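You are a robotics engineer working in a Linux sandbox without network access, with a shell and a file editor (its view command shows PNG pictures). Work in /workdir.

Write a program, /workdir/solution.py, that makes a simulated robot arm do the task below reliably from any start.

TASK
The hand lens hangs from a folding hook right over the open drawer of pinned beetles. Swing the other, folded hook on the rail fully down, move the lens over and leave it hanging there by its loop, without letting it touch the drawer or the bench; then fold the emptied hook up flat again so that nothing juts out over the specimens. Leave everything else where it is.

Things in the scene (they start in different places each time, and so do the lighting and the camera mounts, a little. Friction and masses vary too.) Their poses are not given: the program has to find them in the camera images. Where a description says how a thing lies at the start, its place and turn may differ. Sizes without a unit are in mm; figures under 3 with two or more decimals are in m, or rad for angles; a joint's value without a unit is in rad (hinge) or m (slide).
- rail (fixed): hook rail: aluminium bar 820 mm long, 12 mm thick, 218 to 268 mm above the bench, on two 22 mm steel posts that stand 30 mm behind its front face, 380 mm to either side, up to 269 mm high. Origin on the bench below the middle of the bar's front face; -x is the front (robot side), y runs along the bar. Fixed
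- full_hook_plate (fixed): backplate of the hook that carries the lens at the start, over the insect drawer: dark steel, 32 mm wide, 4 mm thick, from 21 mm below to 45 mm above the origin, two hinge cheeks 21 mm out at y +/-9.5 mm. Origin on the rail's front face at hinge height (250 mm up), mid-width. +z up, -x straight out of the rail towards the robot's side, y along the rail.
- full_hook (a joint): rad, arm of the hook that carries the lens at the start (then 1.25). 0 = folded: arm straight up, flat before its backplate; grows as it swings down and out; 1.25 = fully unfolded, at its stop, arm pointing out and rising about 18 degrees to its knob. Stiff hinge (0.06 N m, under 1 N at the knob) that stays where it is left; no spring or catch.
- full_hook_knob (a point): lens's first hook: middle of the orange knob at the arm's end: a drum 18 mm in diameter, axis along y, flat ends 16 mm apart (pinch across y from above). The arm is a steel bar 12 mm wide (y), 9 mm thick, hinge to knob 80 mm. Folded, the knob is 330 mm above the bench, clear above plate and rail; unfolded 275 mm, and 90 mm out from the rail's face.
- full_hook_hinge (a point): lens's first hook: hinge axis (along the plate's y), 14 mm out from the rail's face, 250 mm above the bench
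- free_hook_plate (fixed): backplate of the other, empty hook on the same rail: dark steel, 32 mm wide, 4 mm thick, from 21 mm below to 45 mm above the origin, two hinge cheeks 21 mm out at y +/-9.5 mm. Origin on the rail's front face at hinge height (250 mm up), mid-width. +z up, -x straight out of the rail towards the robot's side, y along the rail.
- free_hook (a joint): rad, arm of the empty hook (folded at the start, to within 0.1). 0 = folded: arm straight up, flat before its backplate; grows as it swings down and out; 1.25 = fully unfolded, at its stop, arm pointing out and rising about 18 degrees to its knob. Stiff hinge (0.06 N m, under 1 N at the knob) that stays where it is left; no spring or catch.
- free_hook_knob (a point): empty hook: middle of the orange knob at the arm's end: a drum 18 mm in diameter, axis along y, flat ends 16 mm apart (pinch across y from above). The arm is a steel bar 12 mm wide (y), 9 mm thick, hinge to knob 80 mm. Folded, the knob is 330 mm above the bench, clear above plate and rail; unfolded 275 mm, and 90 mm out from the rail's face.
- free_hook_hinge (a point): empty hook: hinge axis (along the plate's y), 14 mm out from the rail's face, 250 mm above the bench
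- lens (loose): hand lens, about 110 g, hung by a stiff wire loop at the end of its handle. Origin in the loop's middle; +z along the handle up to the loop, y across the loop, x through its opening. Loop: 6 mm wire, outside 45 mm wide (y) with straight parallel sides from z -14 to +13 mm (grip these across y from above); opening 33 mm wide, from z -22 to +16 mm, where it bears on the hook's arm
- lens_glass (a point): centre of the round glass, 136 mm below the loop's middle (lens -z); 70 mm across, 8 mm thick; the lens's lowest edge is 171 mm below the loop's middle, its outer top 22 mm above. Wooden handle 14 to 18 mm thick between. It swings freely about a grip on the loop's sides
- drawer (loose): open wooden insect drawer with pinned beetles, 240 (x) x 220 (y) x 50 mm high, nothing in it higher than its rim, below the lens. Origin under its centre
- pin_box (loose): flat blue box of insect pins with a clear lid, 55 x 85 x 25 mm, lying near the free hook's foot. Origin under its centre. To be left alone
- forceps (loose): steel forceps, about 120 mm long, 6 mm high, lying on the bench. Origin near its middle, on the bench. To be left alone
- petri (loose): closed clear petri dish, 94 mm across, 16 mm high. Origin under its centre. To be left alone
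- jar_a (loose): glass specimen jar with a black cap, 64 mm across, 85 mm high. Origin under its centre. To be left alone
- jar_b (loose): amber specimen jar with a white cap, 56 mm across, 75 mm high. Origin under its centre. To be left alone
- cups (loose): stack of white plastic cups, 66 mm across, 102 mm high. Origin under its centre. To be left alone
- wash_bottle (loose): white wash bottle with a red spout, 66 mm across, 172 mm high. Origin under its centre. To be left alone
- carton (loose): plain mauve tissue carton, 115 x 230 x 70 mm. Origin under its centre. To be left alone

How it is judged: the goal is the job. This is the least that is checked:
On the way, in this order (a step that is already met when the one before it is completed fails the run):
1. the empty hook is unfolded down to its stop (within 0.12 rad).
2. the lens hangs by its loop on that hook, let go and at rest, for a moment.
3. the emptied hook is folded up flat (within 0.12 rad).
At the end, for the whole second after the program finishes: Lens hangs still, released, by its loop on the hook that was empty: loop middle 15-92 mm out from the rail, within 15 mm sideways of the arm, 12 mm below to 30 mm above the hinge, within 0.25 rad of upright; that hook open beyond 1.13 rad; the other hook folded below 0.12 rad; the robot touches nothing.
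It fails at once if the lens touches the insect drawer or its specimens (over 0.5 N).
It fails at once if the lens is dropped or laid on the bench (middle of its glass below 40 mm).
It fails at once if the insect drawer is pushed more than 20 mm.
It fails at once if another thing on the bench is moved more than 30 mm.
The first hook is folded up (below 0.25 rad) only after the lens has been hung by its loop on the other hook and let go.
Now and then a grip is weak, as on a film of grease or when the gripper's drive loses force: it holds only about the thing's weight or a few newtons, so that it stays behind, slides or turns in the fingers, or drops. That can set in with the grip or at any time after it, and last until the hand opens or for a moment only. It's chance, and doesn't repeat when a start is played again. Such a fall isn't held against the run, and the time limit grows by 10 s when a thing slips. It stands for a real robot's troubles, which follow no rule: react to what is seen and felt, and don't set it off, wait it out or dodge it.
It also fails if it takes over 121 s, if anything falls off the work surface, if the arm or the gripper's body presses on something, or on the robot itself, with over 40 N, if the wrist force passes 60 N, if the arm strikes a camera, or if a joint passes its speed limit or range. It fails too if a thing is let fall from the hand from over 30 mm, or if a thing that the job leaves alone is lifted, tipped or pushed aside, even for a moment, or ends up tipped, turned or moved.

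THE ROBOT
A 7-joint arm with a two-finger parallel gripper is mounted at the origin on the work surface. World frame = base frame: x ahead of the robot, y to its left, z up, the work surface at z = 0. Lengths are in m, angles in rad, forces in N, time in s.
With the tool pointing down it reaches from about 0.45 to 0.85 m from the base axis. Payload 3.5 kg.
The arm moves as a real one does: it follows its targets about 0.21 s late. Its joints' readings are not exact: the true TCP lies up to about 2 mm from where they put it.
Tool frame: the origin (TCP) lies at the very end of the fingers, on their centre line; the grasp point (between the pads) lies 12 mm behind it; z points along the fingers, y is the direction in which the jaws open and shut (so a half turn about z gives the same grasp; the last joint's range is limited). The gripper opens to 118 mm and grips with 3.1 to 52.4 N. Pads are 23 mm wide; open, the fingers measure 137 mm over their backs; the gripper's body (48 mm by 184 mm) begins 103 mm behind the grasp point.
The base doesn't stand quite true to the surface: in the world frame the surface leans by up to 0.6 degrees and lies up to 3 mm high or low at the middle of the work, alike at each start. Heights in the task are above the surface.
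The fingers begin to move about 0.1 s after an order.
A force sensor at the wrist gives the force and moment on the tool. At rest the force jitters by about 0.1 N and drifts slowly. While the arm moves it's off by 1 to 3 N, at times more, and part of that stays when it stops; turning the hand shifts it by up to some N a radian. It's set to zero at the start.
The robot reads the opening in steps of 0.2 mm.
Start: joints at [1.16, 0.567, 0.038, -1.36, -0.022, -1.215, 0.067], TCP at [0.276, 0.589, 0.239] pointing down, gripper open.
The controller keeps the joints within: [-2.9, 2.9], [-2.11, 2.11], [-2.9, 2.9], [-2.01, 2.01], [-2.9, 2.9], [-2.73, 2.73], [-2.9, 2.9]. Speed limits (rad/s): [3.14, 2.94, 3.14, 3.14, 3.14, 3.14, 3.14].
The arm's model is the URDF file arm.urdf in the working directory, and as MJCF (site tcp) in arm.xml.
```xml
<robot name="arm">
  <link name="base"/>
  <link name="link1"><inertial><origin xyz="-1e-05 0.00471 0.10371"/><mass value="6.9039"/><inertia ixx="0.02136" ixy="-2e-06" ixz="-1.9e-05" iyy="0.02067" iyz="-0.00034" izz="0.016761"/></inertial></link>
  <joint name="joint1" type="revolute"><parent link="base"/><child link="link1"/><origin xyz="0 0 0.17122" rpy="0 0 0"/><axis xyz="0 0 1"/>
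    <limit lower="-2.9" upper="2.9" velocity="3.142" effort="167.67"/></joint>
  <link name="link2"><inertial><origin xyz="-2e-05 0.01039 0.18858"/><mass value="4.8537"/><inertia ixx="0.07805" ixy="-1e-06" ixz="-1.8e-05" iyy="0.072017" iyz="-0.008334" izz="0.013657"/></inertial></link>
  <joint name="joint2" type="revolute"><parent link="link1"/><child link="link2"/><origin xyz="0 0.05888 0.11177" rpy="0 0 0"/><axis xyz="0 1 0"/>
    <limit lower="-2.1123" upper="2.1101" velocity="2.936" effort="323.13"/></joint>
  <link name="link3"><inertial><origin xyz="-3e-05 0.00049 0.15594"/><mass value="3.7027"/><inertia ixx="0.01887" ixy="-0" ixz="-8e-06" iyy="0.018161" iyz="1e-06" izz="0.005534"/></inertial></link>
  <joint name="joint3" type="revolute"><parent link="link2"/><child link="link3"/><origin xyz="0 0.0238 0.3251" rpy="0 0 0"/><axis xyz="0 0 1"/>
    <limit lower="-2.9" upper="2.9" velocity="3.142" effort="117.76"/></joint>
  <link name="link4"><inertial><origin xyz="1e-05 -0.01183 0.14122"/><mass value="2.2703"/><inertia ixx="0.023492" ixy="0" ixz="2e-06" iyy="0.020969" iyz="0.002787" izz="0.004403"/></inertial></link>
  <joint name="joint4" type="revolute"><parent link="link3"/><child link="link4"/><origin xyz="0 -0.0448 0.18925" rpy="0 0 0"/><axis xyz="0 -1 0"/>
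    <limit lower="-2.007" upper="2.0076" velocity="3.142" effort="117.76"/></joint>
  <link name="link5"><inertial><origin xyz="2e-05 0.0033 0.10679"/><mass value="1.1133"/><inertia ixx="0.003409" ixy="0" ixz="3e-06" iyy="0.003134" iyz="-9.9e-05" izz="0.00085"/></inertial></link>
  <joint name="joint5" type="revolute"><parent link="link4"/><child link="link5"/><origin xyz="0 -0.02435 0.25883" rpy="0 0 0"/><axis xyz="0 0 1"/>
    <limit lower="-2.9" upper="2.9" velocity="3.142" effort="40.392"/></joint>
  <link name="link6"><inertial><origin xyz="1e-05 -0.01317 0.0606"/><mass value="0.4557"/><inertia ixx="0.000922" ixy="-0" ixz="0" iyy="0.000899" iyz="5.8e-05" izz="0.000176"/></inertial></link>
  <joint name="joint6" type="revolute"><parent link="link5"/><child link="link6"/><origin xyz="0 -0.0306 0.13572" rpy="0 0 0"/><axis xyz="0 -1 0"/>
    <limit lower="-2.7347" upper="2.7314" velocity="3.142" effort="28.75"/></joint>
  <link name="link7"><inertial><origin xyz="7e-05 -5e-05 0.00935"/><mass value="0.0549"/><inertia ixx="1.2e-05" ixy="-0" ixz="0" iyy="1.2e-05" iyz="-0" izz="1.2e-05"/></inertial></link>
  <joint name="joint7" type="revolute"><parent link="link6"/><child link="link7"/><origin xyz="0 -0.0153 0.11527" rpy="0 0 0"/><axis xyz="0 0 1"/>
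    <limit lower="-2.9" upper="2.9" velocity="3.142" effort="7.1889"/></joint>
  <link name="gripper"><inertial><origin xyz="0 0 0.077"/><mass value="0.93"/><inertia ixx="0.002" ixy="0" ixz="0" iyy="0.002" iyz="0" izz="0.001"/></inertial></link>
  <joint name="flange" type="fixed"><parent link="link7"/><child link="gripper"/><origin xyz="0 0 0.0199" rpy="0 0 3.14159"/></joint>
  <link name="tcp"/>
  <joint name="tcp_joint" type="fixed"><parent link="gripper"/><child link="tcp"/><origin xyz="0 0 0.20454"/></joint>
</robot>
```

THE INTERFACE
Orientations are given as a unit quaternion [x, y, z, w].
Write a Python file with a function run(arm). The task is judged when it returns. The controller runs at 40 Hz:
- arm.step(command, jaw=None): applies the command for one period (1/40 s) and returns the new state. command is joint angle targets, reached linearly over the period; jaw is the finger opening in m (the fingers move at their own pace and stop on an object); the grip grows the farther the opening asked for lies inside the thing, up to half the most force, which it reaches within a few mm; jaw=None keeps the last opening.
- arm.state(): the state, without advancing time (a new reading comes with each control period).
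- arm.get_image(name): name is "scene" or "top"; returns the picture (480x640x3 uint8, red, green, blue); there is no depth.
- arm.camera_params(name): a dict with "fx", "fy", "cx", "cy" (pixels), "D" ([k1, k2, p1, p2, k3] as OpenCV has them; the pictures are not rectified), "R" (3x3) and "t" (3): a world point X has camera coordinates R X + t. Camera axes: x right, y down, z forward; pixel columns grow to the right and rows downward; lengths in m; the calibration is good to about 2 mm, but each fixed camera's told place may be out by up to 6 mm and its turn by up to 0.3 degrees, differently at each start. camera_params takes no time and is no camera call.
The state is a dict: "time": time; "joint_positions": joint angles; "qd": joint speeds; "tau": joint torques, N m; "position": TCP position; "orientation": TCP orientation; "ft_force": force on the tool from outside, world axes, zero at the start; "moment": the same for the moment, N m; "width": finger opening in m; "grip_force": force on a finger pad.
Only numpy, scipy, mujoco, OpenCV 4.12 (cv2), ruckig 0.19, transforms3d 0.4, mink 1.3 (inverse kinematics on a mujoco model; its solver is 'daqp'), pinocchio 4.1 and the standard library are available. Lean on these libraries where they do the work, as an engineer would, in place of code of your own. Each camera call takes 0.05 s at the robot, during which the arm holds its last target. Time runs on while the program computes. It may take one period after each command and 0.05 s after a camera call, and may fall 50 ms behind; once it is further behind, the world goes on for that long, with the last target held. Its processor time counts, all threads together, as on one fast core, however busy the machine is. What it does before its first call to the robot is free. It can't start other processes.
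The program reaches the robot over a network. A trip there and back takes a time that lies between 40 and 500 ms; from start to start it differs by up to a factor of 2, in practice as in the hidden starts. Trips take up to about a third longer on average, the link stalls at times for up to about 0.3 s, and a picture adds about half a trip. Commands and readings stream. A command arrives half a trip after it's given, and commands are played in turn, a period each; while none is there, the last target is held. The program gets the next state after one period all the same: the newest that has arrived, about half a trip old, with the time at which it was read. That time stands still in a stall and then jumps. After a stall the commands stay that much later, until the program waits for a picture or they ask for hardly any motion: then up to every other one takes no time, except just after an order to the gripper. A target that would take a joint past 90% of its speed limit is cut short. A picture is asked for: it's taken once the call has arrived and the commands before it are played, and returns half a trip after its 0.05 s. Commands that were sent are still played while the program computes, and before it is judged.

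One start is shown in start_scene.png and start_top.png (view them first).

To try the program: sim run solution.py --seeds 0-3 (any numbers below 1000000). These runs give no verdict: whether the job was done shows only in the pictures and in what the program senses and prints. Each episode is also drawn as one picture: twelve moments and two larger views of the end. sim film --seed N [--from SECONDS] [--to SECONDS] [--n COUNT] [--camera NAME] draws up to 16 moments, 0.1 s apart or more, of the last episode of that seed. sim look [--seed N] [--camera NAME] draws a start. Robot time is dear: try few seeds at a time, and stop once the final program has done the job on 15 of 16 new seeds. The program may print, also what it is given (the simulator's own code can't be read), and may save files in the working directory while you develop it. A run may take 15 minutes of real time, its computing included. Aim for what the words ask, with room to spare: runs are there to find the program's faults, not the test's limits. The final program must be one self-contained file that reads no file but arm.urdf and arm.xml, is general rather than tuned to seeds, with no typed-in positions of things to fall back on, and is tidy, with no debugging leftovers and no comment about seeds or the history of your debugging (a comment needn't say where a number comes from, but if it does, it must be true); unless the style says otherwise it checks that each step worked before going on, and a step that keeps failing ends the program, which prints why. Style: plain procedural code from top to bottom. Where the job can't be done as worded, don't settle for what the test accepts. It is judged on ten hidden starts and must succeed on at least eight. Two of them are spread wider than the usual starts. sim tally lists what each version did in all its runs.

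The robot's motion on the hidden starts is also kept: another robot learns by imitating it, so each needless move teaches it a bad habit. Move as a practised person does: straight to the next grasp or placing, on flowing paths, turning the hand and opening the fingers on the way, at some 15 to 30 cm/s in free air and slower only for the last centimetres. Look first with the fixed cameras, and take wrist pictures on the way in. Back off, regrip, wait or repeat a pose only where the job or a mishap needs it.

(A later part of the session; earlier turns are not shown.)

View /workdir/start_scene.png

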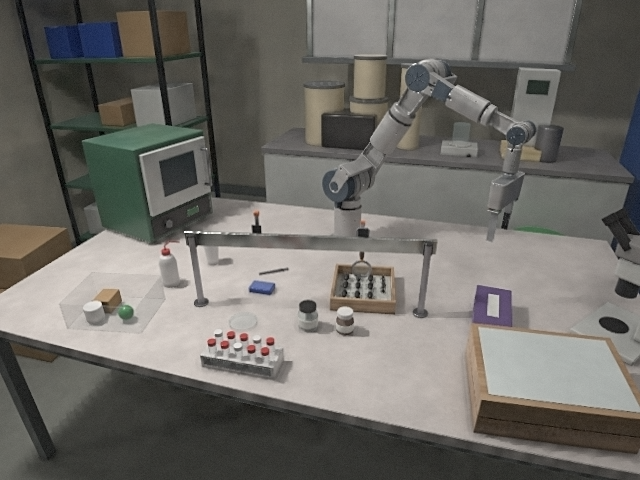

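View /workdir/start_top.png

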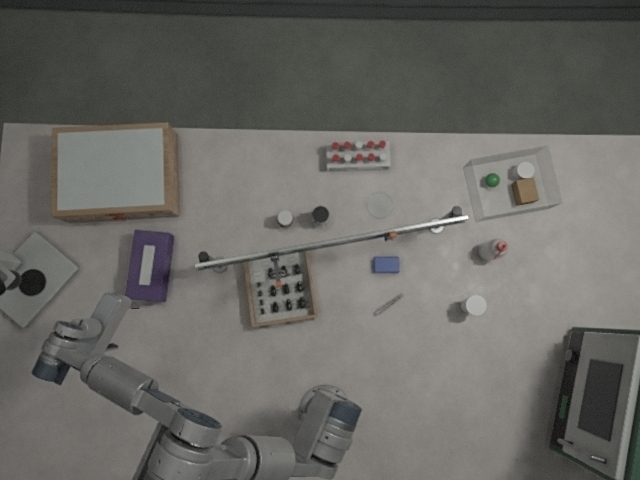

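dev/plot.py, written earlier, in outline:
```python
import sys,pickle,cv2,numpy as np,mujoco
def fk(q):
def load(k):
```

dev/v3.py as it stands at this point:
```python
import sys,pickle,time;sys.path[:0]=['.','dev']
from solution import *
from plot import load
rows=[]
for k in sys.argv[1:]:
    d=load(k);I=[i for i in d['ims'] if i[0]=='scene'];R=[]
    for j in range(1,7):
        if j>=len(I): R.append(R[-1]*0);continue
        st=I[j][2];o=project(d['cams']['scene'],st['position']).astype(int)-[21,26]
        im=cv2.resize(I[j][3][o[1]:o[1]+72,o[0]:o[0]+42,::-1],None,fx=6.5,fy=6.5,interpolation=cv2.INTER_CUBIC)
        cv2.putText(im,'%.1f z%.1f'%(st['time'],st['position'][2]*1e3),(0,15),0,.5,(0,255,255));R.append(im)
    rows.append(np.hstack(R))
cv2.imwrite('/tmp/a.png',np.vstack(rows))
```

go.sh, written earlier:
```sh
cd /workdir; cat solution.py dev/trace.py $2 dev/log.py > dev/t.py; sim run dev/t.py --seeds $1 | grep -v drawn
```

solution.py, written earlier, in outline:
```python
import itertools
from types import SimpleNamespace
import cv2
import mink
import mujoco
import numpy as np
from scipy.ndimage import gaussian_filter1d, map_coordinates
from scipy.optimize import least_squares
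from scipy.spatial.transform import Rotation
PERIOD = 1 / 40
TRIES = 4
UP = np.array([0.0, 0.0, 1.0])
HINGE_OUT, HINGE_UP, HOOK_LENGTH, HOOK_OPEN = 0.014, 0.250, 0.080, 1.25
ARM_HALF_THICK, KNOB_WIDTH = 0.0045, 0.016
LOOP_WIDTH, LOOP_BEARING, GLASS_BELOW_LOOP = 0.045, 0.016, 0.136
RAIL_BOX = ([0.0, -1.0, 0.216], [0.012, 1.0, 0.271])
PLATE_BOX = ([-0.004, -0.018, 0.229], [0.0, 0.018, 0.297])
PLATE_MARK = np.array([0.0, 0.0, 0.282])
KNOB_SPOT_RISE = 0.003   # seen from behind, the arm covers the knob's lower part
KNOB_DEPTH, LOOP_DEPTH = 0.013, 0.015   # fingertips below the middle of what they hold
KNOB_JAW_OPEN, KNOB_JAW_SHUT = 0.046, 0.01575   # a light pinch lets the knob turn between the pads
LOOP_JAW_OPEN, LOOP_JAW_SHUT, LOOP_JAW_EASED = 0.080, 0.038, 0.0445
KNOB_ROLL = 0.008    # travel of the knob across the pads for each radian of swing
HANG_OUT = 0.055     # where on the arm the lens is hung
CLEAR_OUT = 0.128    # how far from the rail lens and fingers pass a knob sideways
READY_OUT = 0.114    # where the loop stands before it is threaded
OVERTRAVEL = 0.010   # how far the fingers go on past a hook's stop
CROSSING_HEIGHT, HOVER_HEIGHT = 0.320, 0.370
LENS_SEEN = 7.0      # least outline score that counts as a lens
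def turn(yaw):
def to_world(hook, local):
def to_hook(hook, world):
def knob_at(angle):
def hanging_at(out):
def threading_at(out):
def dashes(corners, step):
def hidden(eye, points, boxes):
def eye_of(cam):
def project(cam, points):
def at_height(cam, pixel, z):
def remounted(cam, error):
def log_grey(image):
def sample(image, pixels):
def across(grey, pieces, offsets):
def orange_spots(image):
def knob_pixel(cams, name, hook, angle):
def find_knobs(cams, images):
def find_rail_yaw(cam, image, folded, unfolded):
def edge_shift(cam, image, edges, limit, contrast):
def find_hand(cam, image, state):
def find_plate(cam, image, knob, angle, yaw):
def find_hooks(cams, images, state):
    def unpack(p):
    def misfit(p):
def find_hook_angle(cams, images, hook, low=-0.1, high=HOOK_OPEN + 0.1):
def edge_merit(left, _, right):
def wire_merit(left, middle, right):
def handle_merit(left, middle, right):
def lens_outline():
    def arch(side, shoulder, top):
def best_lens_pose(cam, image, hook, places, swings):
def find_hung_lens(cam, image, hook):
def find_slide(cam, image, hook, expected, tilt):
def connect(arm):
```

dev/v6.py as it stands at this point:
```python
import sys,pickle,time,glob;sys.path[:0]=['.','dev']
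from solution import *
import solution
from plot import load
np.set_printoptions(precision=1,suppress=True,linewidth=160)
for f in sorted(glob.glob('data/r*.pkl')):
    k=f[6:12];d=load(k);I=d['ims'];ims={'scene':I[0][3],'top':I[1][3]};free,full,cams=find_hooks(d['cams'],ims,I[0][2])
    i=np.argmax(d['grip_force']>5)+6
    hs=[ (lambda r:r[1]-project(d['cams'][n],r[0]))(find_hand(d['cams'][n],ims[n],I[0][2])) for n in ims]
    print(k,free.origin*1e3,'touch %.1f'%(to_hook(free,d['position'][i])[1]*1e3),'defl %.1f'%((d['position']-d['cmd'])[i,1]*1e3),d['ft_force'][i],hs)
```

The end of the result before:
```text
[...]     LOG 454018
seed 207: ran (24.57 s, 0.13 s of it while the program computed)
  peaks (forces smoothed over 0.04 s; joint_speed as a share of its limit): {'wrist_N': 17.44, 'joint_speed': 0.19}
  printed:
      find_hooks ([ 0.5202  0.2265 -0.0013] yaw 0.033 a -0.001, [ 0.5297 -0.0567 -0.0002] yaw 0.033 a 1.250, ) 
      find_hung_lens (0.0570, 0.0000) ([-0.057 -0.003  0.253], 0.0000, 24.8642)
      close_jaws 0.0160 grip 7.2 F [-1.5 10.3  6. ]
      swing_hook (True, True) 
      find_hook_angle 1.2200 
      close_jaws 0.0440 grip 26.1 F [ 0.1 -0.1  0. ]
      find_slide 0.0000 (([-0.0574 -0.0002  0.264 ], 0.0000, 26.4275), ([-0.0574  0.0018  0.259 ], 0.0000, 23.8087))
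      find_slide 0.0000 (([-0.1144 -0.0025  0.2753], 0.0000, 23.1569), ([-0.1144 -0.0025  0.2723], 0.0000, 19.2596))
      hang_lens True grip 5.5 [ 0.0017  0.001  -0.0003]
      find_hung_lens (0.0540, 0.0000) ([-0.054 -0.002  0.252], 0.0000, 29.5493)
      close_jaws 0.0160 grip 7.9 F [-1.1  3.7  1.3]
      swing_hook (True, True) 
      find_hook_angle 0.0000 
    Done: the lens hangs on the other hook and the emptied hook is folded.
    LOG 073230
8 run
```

```bash
cd /workdir; md5sum solution.py; sh dev/go.sh 208-215 > /tmp/o2.txt; cat /tmp/o2.txt | grep -v "printed" | cut -c1-130; python dev/plot.py 409026
```

View /tmp/p.png

```text
8a88059b032c4f9d0fd29d81e6608ace  solution.py
seed 208: ran (27.31 s, 0.23 s of it while the program computed)
  peaks (forces smoothed over 0.04 s; joint_speed as a share of its limit): {'wrist_N': 17.41, 'joint_speed': 0.19}
      find_hooks ([ 0.5369  0.2992 -0.0031] yaw 0.019 a 0.089, [ 0.5442 -0.0895 -0.0018] yaw 0.019 a 1.250, ) 
      find_hung_lens (0.0530, 0.0000) ([-0.053   0.      0.2517], 0.0000, 36.3600)
      close_jaws 0.0160 grip 5.9 F [-2.2 10.8  7.6]
      swing_hook (True, True) 
      find_hook_angle 1.2100 
      close_jaws 0.0442 grip 26.2 F [ 0.2 -0.1  0.1]
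      find_slide 0.0000 (([-0.0533  0.0019  0.2639], 0.0000, 32.4894), ([-0.0533  0.0019  0.2569], 0.0000, 30.1187))
      find_slide 0.0000 (([-0.1141 -0.0025  0.2794], 0.0000, 38.1318), ([-0.1141 -0.0025  0.2724], 0.0000, 18.6510))
      hang_lens True grip 6.2 [ 0.0015  0.0011 -0.    ]
      find_hung_lens (0.0530, 0.0000) ([-0.053   0.      0.2517], 0.0000, 41.4521)
      close_jaws 0.0160 grip 6.8 F [-2.7 10.4  3.3]
      swing_hook (True, True) 
      find_hook_angle 0.0000 
    Done: the lens hangs on the other hook and the emptied hook is folded.
    LOG 161975
seed 209: ran (23.91 s, 0.28 s of it while the program computed)
  peaks (forces smoothed over 0.04 s; joint_speed as a share of its limit): {'wrist_N': 20.97, 'joint_speed': 0.19}
      find_hooks ([ 0.5799  0.1028 -0.0008] yaw -0.197 a 0.080, [ 0.5082 -0.2559 -0.0016] yaw -0.197 a 1.250, ) 
      find_hung_lens (0.0570, -0.0400) ([-0.057 -0.003  0.253], -0.0400, 27.9358)
      close_jaws 0.0160 grip 8.2 F [ 2.  16.1  4.9]
      swing_hook (True, True) 
      find_hook_angle 1.2400 
      close_jaws 0.0442 grip 26.2 F [ 0.8 -0.3  0.3]
      find_slide 0.0000 (([-0.0574 -0.0023  0.2621], 0.0000, 26.8035), ([-0.0574 -0.0023  0.2611], 0.0000, 27.6300))
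      find_hung_lens (0.0700, -0.0400) ([-0.07    0.009   0.2573], -0.0400, 15.0462)
    The lens stayed on its hook; taking it again.
      close_jaws 0.0381 grip 0.0 F [ 0.4 -0.1 -0. ]
      find_hung_lens (0.0430, -0.0800) ([-0.043   0.006   0.2484], -0.0800, 16.0042)
    The lens stayed on its hook; taking it again.
      close_jaws 0.0381 grip 0.0 F [ 0.4 -0.3 -0. ]
      find_hung_lens (0.0550, -0.1600) ([-0.055   0.006   0.2524], -0.1600, 27.7532)
      find_hung_lens (0.0450, -0.0800) ([-0.045  0.005  0.249], -0.0800, 16.8067)
      find_hung_lens (0.0570, -0.2000) ([-0.057  0.005  0.253], -0.2000, 27.0575)
      find_hung_lens (0.0450, -0.0800) ([-0.045  0.005  0.249], -0.0800, 16.8460)
      find_hung_lens (0.0550, -0.2000) ([-0.055   0.007   0.2524], -0.2000, 27.3909)
      find_hung_lens (0.0550, -0.1600) ([-0.055   0.006   0.2524], -0.1600, 27.1915)
      find_hung_lens (0.0450, -0.0800) ([-0.045  0.005  0.249], -0.0800, 16.6145)
      find_hung_lens (0.0550, -0.1600) ([-0.055   0.006   0.2524], -0.1600, 27.3122)
      find_hung_lens (0.0550, -0.2000) ([-0.055   0.007   0.2524], -0.2000, 27.0552)
      find_hung_lens (0.0570, -0.2000) ([-0.057  0.005  0.253], -0.2000, 26.5768)
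    The lens stayed on its hook; taking it again.
      close_jaws 0.0381 grip 0.0 F [ 0.6 -0.2 -0.2]
      find_hung_lens (0.0680, 0.0000) ([-0.068   0.009   0.2567], 0.0000, 13.6197)
    The lens stayed on its hook; taking it again.
    Stopped: the lens keeps slipping from the fingers.
    LOG 480021
seed 210: ran (25.9 s, 0.14 s of it while the program computed)
  peaks (forces smoothed over 0.04 s; joint_speed as a share of its limit): {'wrist_N': 17.48, 'joint_speed': 0.21}
      find_hooks ([ 0.4941  0.172  -0.0029] yaw 0.048 a 0.055, [ 0.5097 -0.1521 -0.0024] yaw 0.048 a 1.250, ) 
      find_hung_lens (0.0540, 0.0000) ([-0.054  0.001  0.252], 0.0000, 36.7070)
      close_jaws 0.0160 grip 5.9 F [-2.2 11.4  8.4]
      swing_hook (True, True) 
      find_hook_angle 1.2400 
      close_jaws 0.0442 grip 26.2 F [ 0.2 -0.7  0.4]
      find_slide 0.0000 (([-0.0544  0.0019  0.2641], 0.0000, 25.6625), ([-0.0544 -0.0021  0.2601], 0.0000, 21.8049))
      find_slide 0.0000 (([-0.1147 -0.0006  0.2801], 0.0000, 26.7514), ([-0.1147 -0.0006  0.2721], 0.0000, 17.9569))
      hang_lens True grip 5.0 [ 0.0015  0.0004 -0.001 ]
      find_hung_lens (0.0570, 0.0000) ([-0.057  0.     0.253], 0.0000, 34.1225)
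      close_jaws 0.0160 grip 7.8 F [-0.4 -2.3  0.6]
      swing_hook (True, True) 
      find_hook_angle 0.0000 
    Done: the lens hangs on the other hook and the emptied hook is folded.
    LOG 109744
seed 211: ran (30.18 s, 0.3 s of it while the program computed)
  peaks (forces smoothed over 0.04 s; joint_speed as a share of its limit): {'wrist_N': 22.42, 'joint_speed': 0.23}
      find_hooks ([ 0.4796 -0.1636 -0.0011] yaw 0.059 a 0.049, [ 0.4583  0.1981 -0.001 ] yaw 0.059 a 1.250, ) 
      find_hung_lens (0.0540, 0.0000) ([-0.054  0.003  0.252], 0.0000, 34.3634)
      close_jaws 0.0160 grip 9.0 F [-2.6 17.5 10.8]
      swing_hook (True, True) 
      find_hook_angle 1.2300 
      close_jaws 0.0442 grip 26.2 F [-0.1 -0.6  0.1]
      find_slide 0.0090 (([-0.0543  0.0017  0.2619], 0.0000, 28.5769), ([-0.0543 -0.0023  0.2559], 0.0000, 33.3652))
      find_hung_lens (0.0540, -0.0400) ([-0.054 -0.001  0.252], -0.0400, 34.0366)
    The lens stayed on its hook; taking it again.
      close_jaws 0.0442 grip 26.2 F [-0.1 -0.5  0.3]
      find_slide 0.0000 (([-0.0542  0.0017  0.262 ], 0.0000, 30.3023), ([-0.0542 -0.0023  0.256 ], 0.0000, 33.5478))
      find_slide 0.0000 (([-0.1145  0.0027  0.2782], 0.0000, 40.8928), ([-0.1145  0.0027  0.2722], 0.0000, 28.2845))
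      hang_lens True grip 4.7 [ 0.0012 -0.0007 -0.0012]
      find_hung_lens (0.0550, 0.0000) ([-0.055   0.      0.2524], 0.0000, 46.5849)
      close_jaws 0.0160 grip 6.4 F [-0.4  2.8  0.7]
      swing_hook (True, True) 
      find_hook_angle 0.0000 
    Done: the lens hangs on the other hook and the emptied hook is folded.
    LOG 112101
seed 212: ran (26.07 s, 0.14 s of it while the program computed)
  peaks (forces smoothed over 0.04 s; joint_speed as a share of its limit): {'wrist_N': 20.29, 'joint_speed': 0.18}
      find_hooks ([0.5344 0.0714 0.0001] yaw 0.113 a 0.025, [ 0.5653 -0.2019  0.0005] yaw 0.113 a 1.250, ) 
      find_hung_lens (0.0530, 0.0000) ([-0.053  -0.001   0.2517], 0.0000, 33.5022)
      close_jaws 0.0160 grip 6.7 F [-2.2 12.   6.1]
      swing_hook (True, True) 
      find_hook_angle 1.2400 
      close_jaws 0.0442 grip 26.2 F [0.2 0.1 0.2]
      find_slide 0.0000 (([-0.0533  0.0019  0.2638], 0.0000, 28.8675), ([-0.0533 -0.0001  0.2578], 0.0000, 26.1055))
      find_slide 0.0000 (([-0.1137  0.0019  0.2781], 0.0000, 30.3153), ([-0.1137  0.0019  0.2721], 0.0000, 12.1211))
      hang_lens True grip 6.8 [ 0.0014  0.0001 -0.0009]
      find_hung_lens (0.0540, 0.0000) ([-0.054 -0.003  0.252], 0.0000, 34.3779)
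      close_jaws 0.0160 grip 8.0 F [-0.7 -4.  -0.2]
      swing_hook (True, True) 
      find_hook_angle 0.0000 
    Done: the lens hangs on the other hook and the emptied hook is folded.
    LOG 432617
seed 213: ran (30.51 s, 0.14 s of it while the program computed)
  peaks (forces smoothed over 0.04 s; joint_speed as a share of its limit): {'wrist_N': 14.66, 'joint_speed': 0.19}
      find_hooks ([ 0.5909 -0.1904  0.001 ] yaw -0.033 a 0.050, [ 0.6042  0.2094 -0.0007] yaw -0.033 a 1.250, ) 
      find_hung_lens (0.0570, 0.0000) ([-0.057  0.     0.253], 0.0000, 32.4895)
      close_jaws 0.0160 grip 7.3 F [0.2 0.3 1.2]
      swing_hook (True, True) 
      find_hook_angle 1.2400 
      close_jaws 0.0442 grip 26.2 F [0.8 0.3 0.4]
      find_slide 0.0000 (([-0.0572  0.0017  0.2637], 0.0000, 27.7420), ([-0.0572 -0.0003  0.2547], 0.0000, 21.5562))
      find_slide 0.0000 (([-0.1142  0.0032  0.2802], 0.0000, 30.7843), ([-0.1142  0.0032  0.2722], 0.0000, 23.5165))
      find_hung_lens (0.0590, -0.0400) ([-0.059   0.      0.2537], -0.0400, 22.3430)
      hang_lens False grip 0.1 [-0.     -0.0002 -0.009 ]
      find_hung_lens (0.0490, 0.0800) ([-0.049   0.003   0.2504], 0.0800, 29.4663)
      find_hung_lens (0.0490, 0.0800) ([-0.049   0.003   0.2504], 0.0800, 29.4002)
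      find_hung_lens (0.0490, 0.0800) ([-0.049   0.003   0.2504], 0.0800, 29.4868)
      close_jaws 0.0160 grip 7.9 F [-1.   8.   0.4]
      swing_hook (True, True) 
      find_hook_angle 0.0000 
    Done: the lens hangs on the other hook and the emptied hook is folded.
    LOG 069626
seed 214: ran (25.57 s, 0.14 s of it while the program computed)
  peaks (forces smoothed over 0.04 s; joint_speed as a share of its limit): {'wrist_N': 20.37, 'joint_speed': 0.24}
      find_hooks ([ 0.4298  0.1815 -0.0046] yaw 0.159 a 0.049, [ 0.4839 -0.1566 -0.0037] yaw 0.159 a 1.250, ) 
      find_hung_lens (0.0550, 0.0000) ([-0.055  -0.001   0.2524], 0.0000, 38.0038)
      close_jaws 0.0160 grip 7.5 F [-2.9 15.  10.8]
      swing_hook (True, True) 
      find_hook_angle 1.2300 
      close_jaws 0.0442 grip 26.2 F [1.1 1.5 0.8]
      find_slide 0.0000 (([-0.0554  0.002   0.2672], 0.0000, 34.4542), ([-0.0554  0.002   0.2592], 0.0000, 29.3122))
      find_slide 0.0000 (([-0.1121  0.0027  0.2781], 0.1467, 38.1035), ([-0.1121 -0.0013  0.2721], 0.1467, 22.7338))
      hang_lens True grip 5.8 [ 0.0002 -0.0009 -0.0016]
      find_hung_lens (0.0560, -0.0800) ([-0.056   0.      0.2527], -0.0800, 38.7012)
      close_jaws 0.0160 grip 7.1 F [0.3 8.  3.6]
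      swing_hook (True, True) 
      find_hook_angle 0.0000 
    Done: the lens hangs on the other hook and the emptied hook is folded.
    LOG 322901
seed 215: ran (30.03 s, 0.22 s of it while the program computed)
  peaks (forces smoothed over 0.04 s; joint_speed as a share of its limit): {'wrist_N': 17.59, 'joint_speed': 0.19}
      find_hooks ([ 0.6228 -0.2163 -0.0021] yaw 0.139 a 0.083, [ 0.5802  0.0876 -0.0016] yaw 0.139 a 1.250, ) 
      find_hung_lens (0.0510, 0.0400) ([-0.051  0.002  0.251], 0.0400, 35.9682)
      close_jaws 0.0160 grip 6.7 F [-2.7 12.8  8. ]
      swing_hook (True, True) 
      find_hook_angle 1.2400 
      close_jaws 0.0440 grip 26.2 F [ 0.5 -0.3 -0.1]
      find_slide 0.0000 (([-0.0513  0.0018  0.267 ], 0.0000, 35.4765), ([-0.0513  0.0018  0.258 ], 0.0000, 25.7405))
      find_slide 0.0000 (([-0.1141  0.0027  0.2804], 0.0000, 29.2928), ([-0.1141  0.0007  0.2724], 0.0000, 23.9154))
      find_hung_lens (0.0750, 0.0000) ([-0.075 -0.001  0.259], 0.0000, 35.6826)
      hang_lens False grip 0.0 [-0.0001 -0.0001 -0.009 ]
      find_hung_lens (0.0750, 0.0000) ([-0.075  0.     0.259], 0.0000, 30.0786)
      find_hung_lens (0.0750, 0.0000) ([-0.075  0.     0.259], 0.0000, 29.6372)
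      find_hung_lens (0.0750, 0.0000) ([-0.075  0.     0.259], 0.0000, 29.8681)
      close_jaws 0.0160 grip 7.5 F [-0.6  4.7  0.3]
      swing_hook (True, True) 
      find_hook_angle 0.0100 
    Done: the lens hangs on the other hook and the emptied hook is folded.
    LOG 056498
8 run
```

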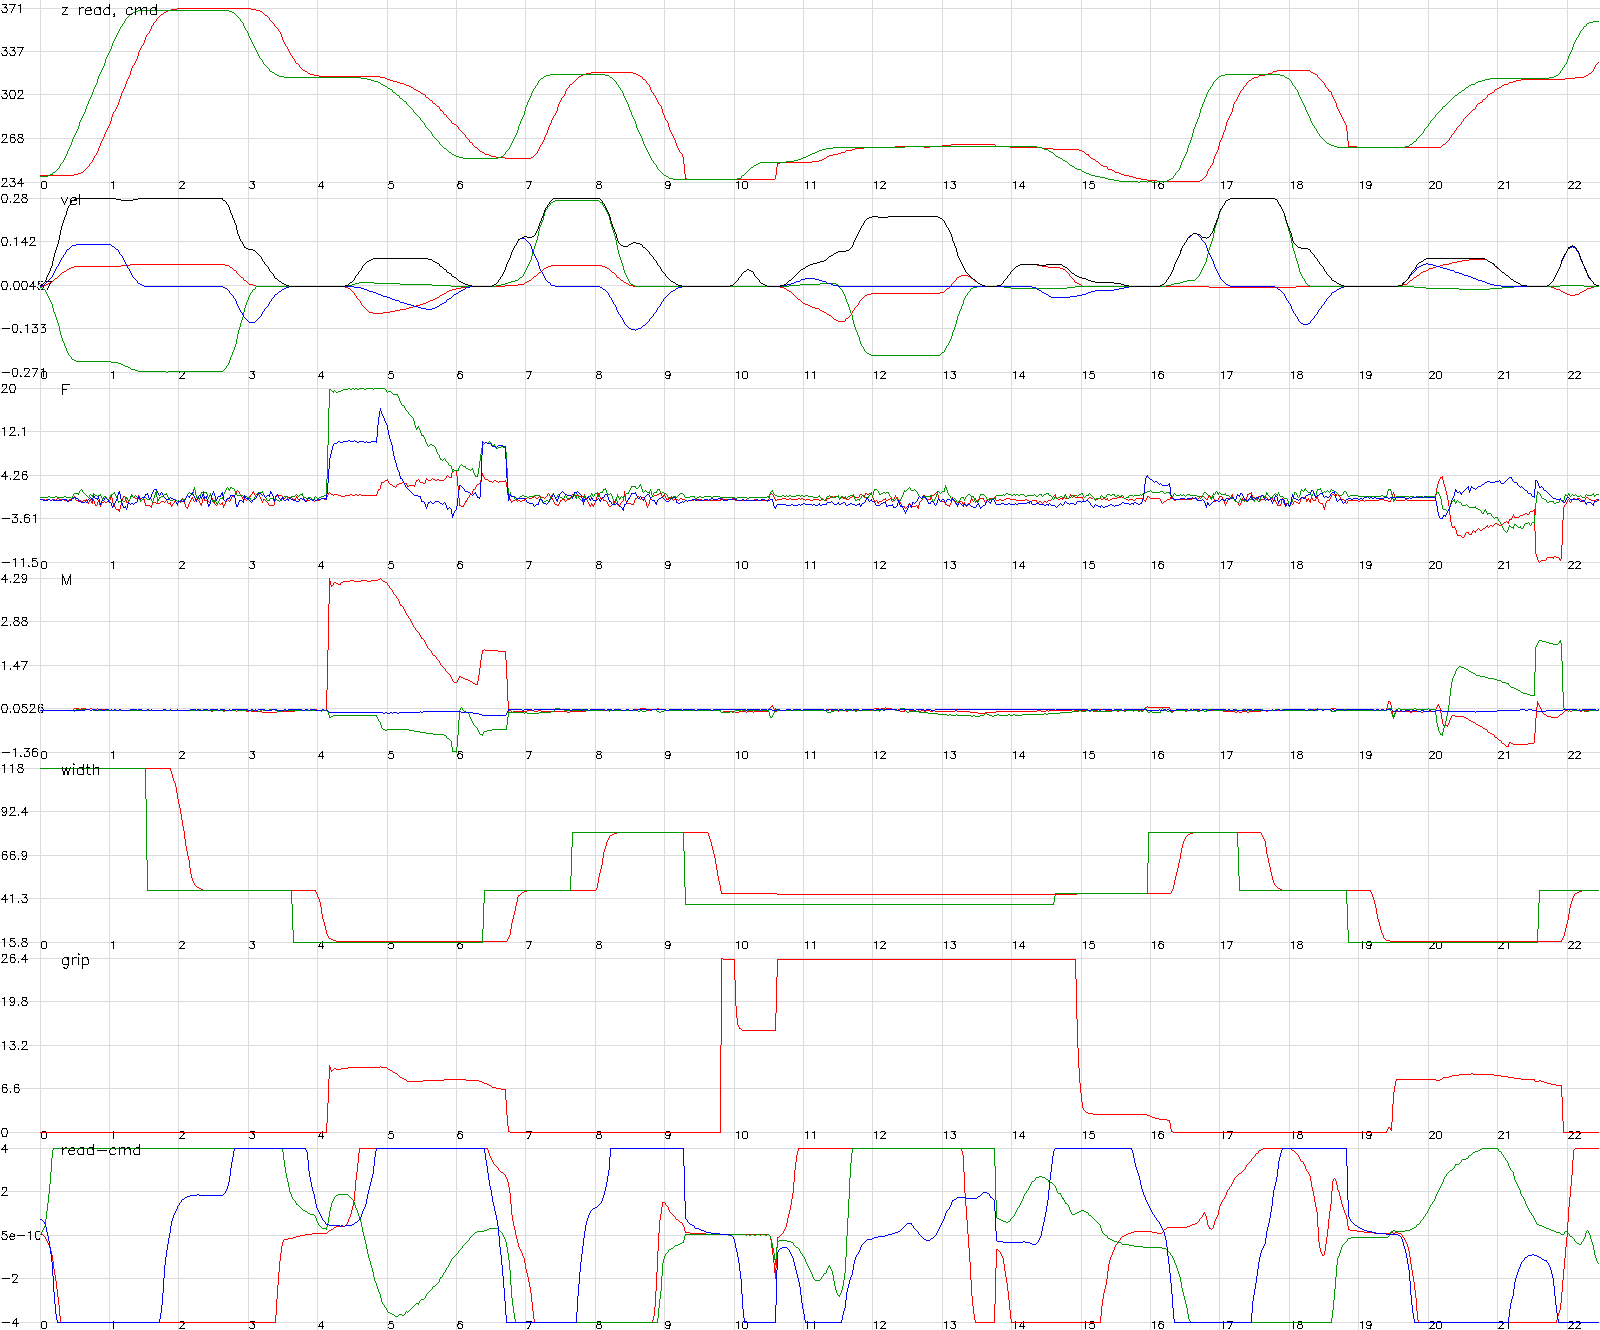

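```bash
cd /workdir; cat > dev/a5.py <<'E'
import sys;sys.path.insert(0,'dev')
from plot import *
P=[]
for k in sys.argv[1:]:
    d=load(k);a=np.argmax(d['jaw']==.038);s=slice(a,a+330)
    P+= [panel(np.c_[d['width'],d['jaw']][s].clip(.0425,.0455)*1e3,k+' width',a,H=130),panel(np.c_[d['grip_force'],d['ft_force'][:,2],d['ft_force'][:,0]][s],'grip Fz Fx',a,H=130)]
cv2.imwrite('/tmp/p.png',np.vstack(P))
E
python dev/a5.py 480021 112101 069626 056498 409026; python dev/v3.py 480021 112101 056498
```

View /tmp/p.png

View /tmp/a.png

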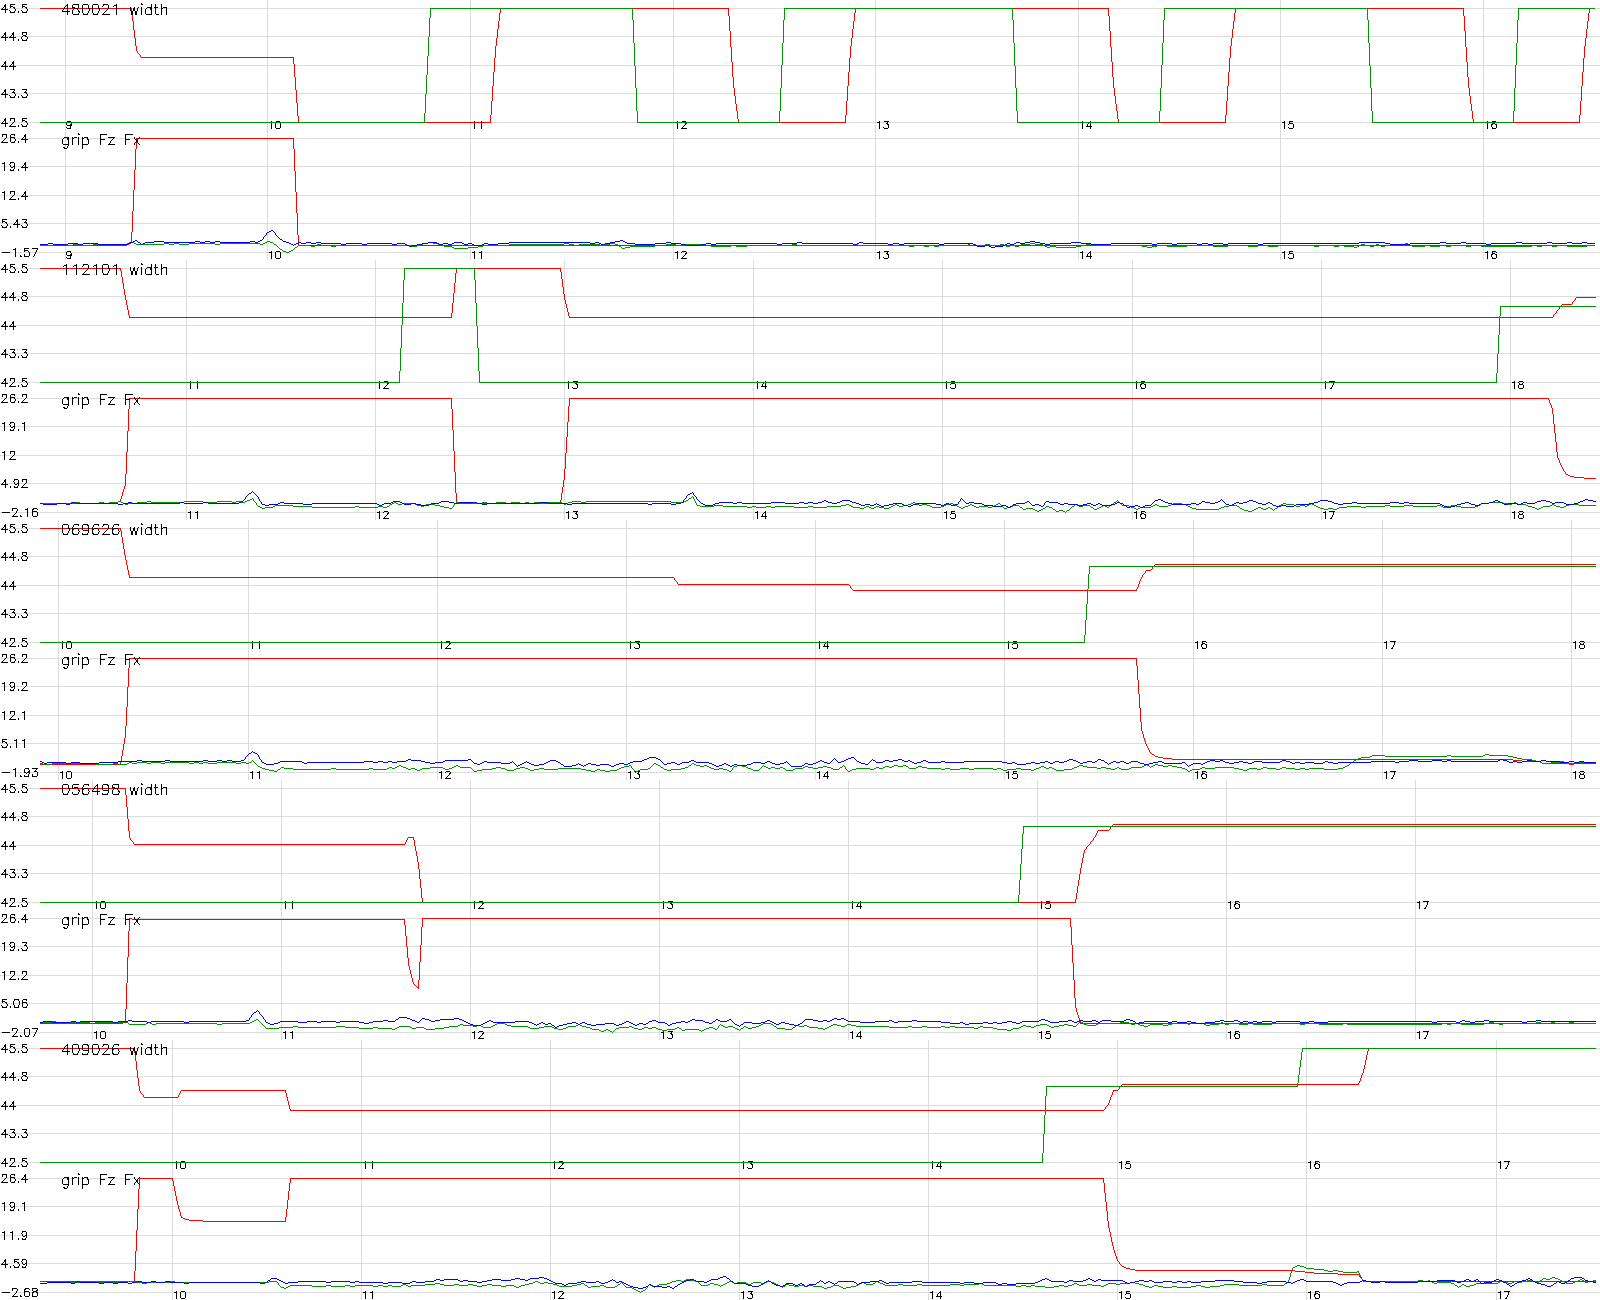

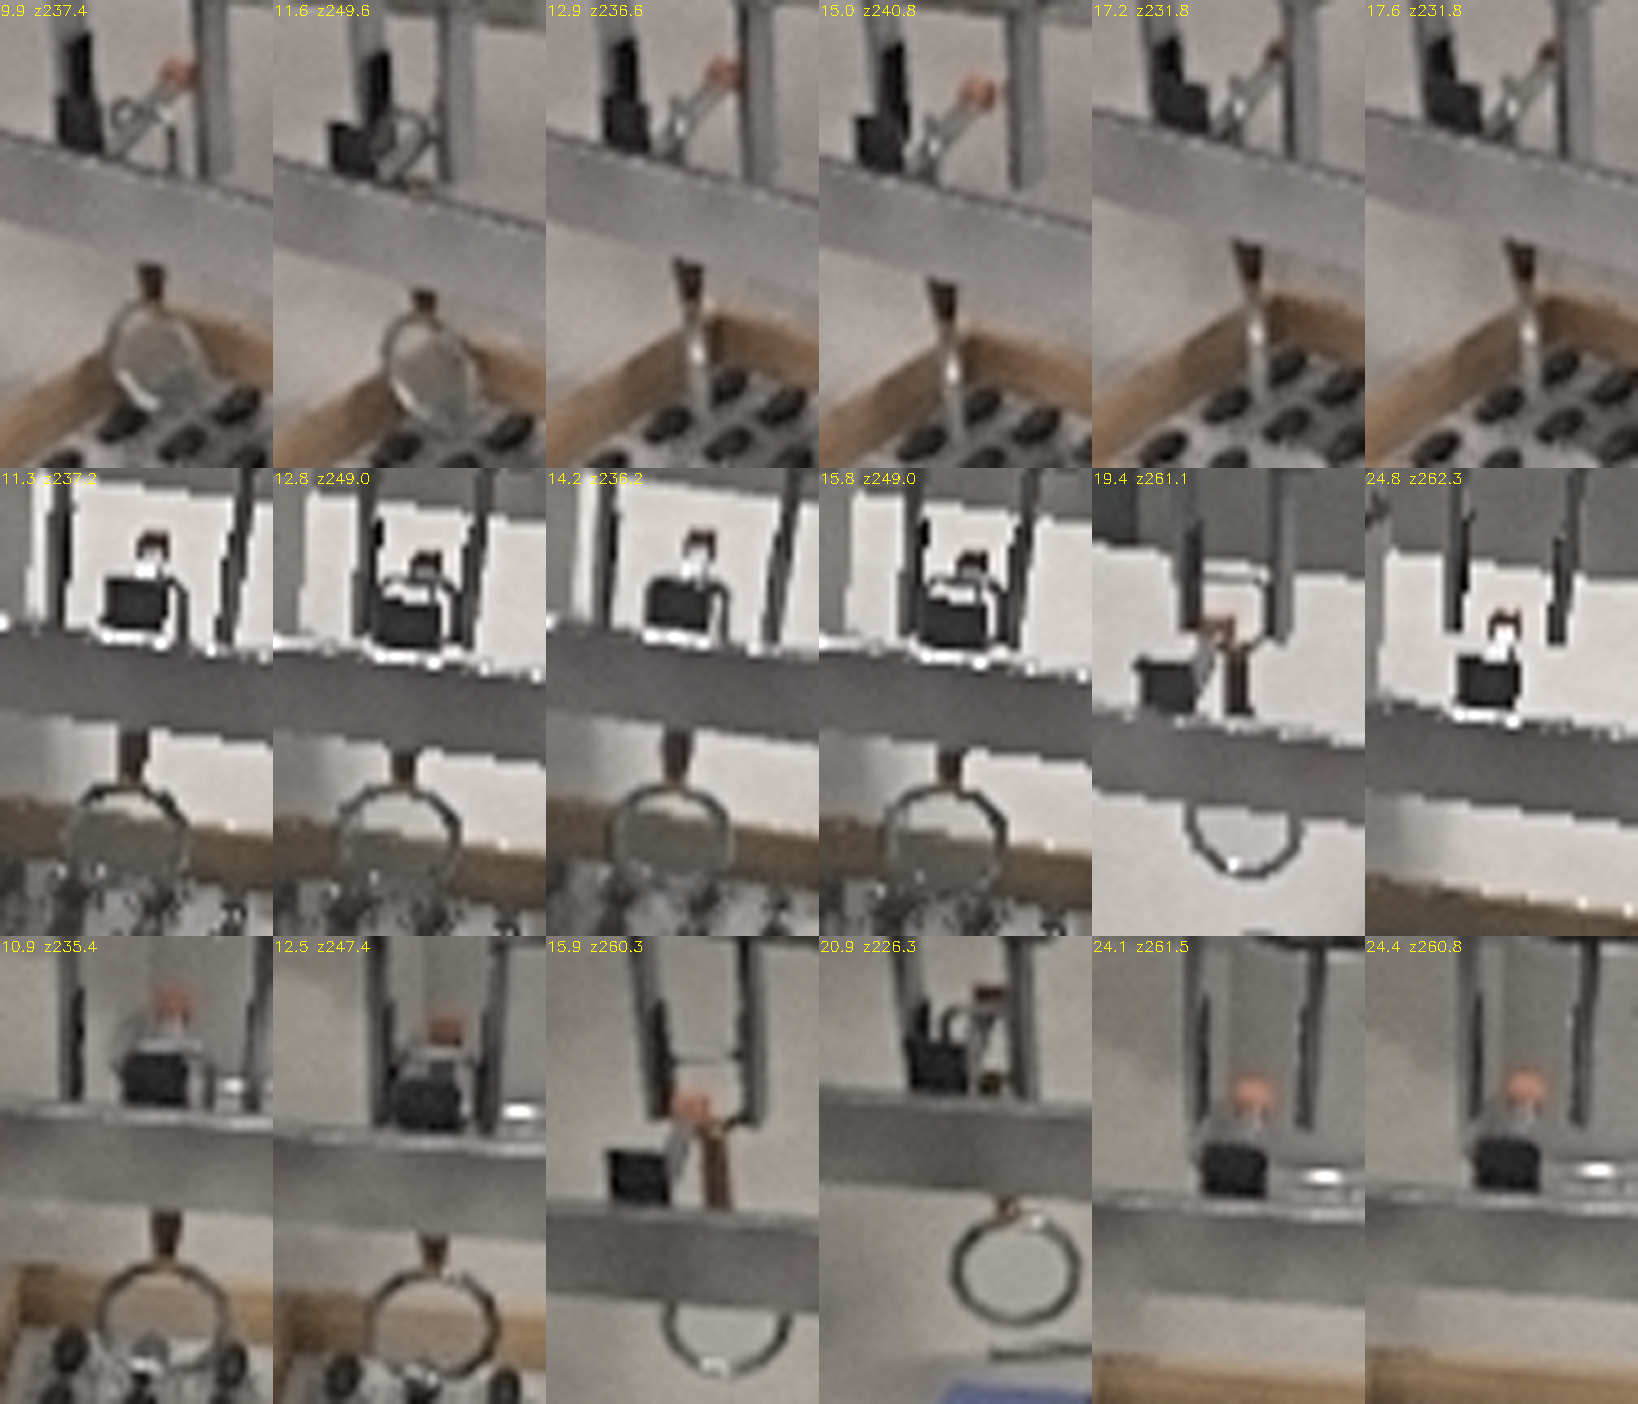

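```bash
cd /workdir; cat > dev/v11.py <<'E'
import sys,pickle,glob,os;sys.path[:0]=['.','dev']
from solution import *
from plot import load
np.set_printoptions(precision=1,suppress=True,linewidth=200)
def finger_shift(cam,im,st):
    i,o=st['width']/2,st['width']/2+.007
    boxes=[([-0.0115,i,-0.115],[0.0115,o,0]),([-0.0115,-o,-0.115],[0.0115,-i,0])]
    E=np.concatenate([dashes([[-.0115,y,-.04],[-.0115,y,0],[.0115,y,0],[.0115,y,-.04]],.004) for y in(i,o,-i,-o)])
    A=Rotation.from_quat(st['orientation']).as_matrix();E=E[~hidden((eye_of(cam)-st['position'])@A,E.mean(1),boxes)]@A.T+st['position']
    return edge_shift(cam,im,E,3,np.abs)
L=[];rows=[];rhs=[]
for f in sorted(glob.glob('data/r*.pkl'),key=os.path.getmtime):
    k=f[6:12];d=load(k);I=d['ims'];free,full,c=find_hooks(d['cams'],{'scene':I[0][3],'top':I[1][3]},I[0][2])
    m=(d['jaw']==.038)&(d['grip_force']>1);m&=np.roll(m,3)&np.roll(m,-1)
    if not m.any(): continue
    st,im=I[-1][2],I[-1][3];sh=finger_shift(c['scene'],im,st)
    J=np.array([project(c['scene'],st['position']+turn(full.yaw)@e*.001)-project(c['scene'],st['position']) for e in np.eye(3)]).T
    rows.append(J);rhs.append(sh)
    print(k,'width %.2f..%.2f grip min %.1f'%(d['width'][m].min()*1e3,d['width'][m].max()*1e3,d['grip_force'][m].min()),'finger px',sh)
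print(np.linalg.lstsq(np.vstack(rows),np.concatenate(rhs),rcond=None)[0], np.std(rhs,0))
E
python dev/v11.py
cat > dev/v12.py <<'E'
import sys,pickle,glob,os;sys.path[:0]=['.','dev']
from solution import *
from plot import load
C=[]
for f in sorted(glob.glob('data/r*.pkl'),key=os.path.getmtime):
    k=f[6:12];d=load(k);I=d['ims'];free,full,c=find_hooks(d['cams'],{'scene':I[0][3],'top':I[1][3]},I[0][2])
    if k in('179701','268479'): continue
    i=np.argmax(d['grip_force']>5)+6;sh=turn(free.yaw)@[0,to_hook(free,d['position'][i])[1],0]
    free.origin+=sh;full.origin+=sh;c={n:dict(x,t=x['t']-x['R']@sh) for n,x in c.items()}
    for j,(n,i,st,im) in enumerate(I):
        p=to_hook(full,st['position'])
        if n=='scene' and st['width']<.047 and abs(p[1])<.01 and -.07<p[0] and p[2]<.26: C.append((k,c['scene'],im,I[j-1][3],full,p+.015*UP,I[j-1][2]))
pickle.dump(C,open('/tmp/c.pkl','wb'))
for k,c,im,im0,h,p,_ in C:
    o=[]
    for ys in((-.002,0,.002),np.arange(-.004,.0041,.001)):
        S=[best_lens_pose(c,im,h,[p+[0,y,-s] for y in ys],[0.])[2] for s in np.arange(-.004,.0141,.001)];S=np.array(S)
        o.append('%d %.1f'%(S.argmax()-4,S[:9].max()-S[11:].max()))
    print(k,o)
E
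python dev/v12.py
```

```text
423826 width 44.02..44.02 grip min 26.2 finger px [-1.   1.8]
239059 width 43.85..44.20 grip min 26.2 finger px [-0.2  0.2]
279808 width 44.20..44.20 grip min 26.2 finger px [3.8 1. ]
041679 width 44.20..44.20 grip min 26.2 finger px [-0.2  0.8]
230623 width 44.20..44.20 grip min 26.2 finger px [-0.5  0.8]
025122 width 44.20..44.20 grip min 26.2 finger px [0.2 1. ]
356683 width 44.02..44.20 grip min 26.2 finger px [ 0.2 -4. ]
091419 width 44.20..44.72 grip min 3.6 finger px [-0.5  0.5]
018718 width 43.85..44.72 grip min 3.7 finger px [-0.5  0.5]
258621 width 44.20..44.20 grip min 26.2 finger px [-0.5  0.8]
484839 width 43.85..44.20 grip min 26.2 finger px [-0.5  2. ]
404616 width 44.20..44.20 grip min 26.2 finger px [-1.2  0.8]
154160 width 44.20..44.20 grip min 26.2 finger px [-1.2 -2. ]
218936 width 44.20..44.20 grip min 26.2 finger px [-1.5  1. ]
060326 width 44.20..44.20 grip min 26.2 finger px [-1.   0.8]
151495 width 44.20..44.20 grip min 26.2 finger px [ 0.2 -0.5]
165614 width 44.20..44.20 grip min 26.2 finger px [-1.  -1.2]
409026 width 43.85..44.37 grip min 15.4 finger px [-1.2  1.2]
057630 width 44.20..44.20 grip min 26.2 finger px [-1.   0.2]
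485670 width 44.20..44.72 grip min 4.8 finger px [-1.5  1. ]
454018 width 44.20..44.20 grip min 26.2 finger px [0.2 1. ]
073230 width 44.02..44.02 grip min 26.1 finger px [-1.   0.2]
161975 width 44.20..44.20 grip min 26.2 finger px [-1.8  1.2]
109744 width 44.20..44.20 grip min 26.2 finger px [-1.2  1.8]
480021 width 44.20..44.20 grip min 26.2 finger px [-1.8 -4. ]
112101 width 44.20..44.20 grip min 26.2 finger px [ 0.  -3.2]
322901 width 44.20..44.20 grip min 26.2 finger px [-0.5 -4. ]
432617 width 44.20..44.20 grip min 26.2 finger px [-0.5  0.2]
069626 width 43.85..44.20 grip min 26.2 finger px [0.  0.2]
056498 width 42.11..44.20 grip min 8.7 finger px [-0.5  0.8]
[ 3.4 -0.6  1.2] [1.  1.7]
423826 ['-1 8.1', '-1 8.6']
239059 ['5 6.2', '5 6.4']
279808 ['3 8.7', '3 9.0']
041679 ['0 13.7', '0 11.7']
230623 ['-1 15.4', '-1 15.7']
025122 ['2 11.4', '2 10.2']
356683 ['8 -9.0', '11 -10.9']
356683 ['0 1.4', '0 1.3']
091419 ['11 -21.6', '11 -18.0']
091419 ['2 3.8', '1 0.2']
018718 ['1 15.1', '1 15.1']
018718 ['2 14.8', '2 13.9']
258621 ['1 9.4', '1 6.0']
484839 ['0 9.3', '-1 9.7']
404616 ['2 1.6', '2 1.5']
154160 ['4 5.4', '4 6.9']
218936 ['6 -0.0', '5 0.6']
060326 ['0 5.4', '0 4.0']
151495 ['3 11.2', '0 6.8']
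165614 ['2 3.2', '-2 3.4']
409026 ['2 3.7', '2 1.1']
057630 ['1 1.5', '1 1.5']
485670 ['4 4.7', '4 4.7']
454018 ['2 7.9', '2 3.9']
073230 ['2 2.7', '2 3.1']
161975 ['2 1.3', '2 0.0']
109744 ['2 4.2', '2 3.2']
480021 ['5 -0.4', '5 -0.9']
112101 ['9 -4.7', '9 -5.4']
112101 ['9 -2.7', '9 -4.5']
322901 ['-1 7.9', '-1 8.2']
432617 ['1 2.1', '1 1.7']
069626 ['2 6.8', '2 4.3']
056498 ['-3 9.5', '-3 6.9']
```

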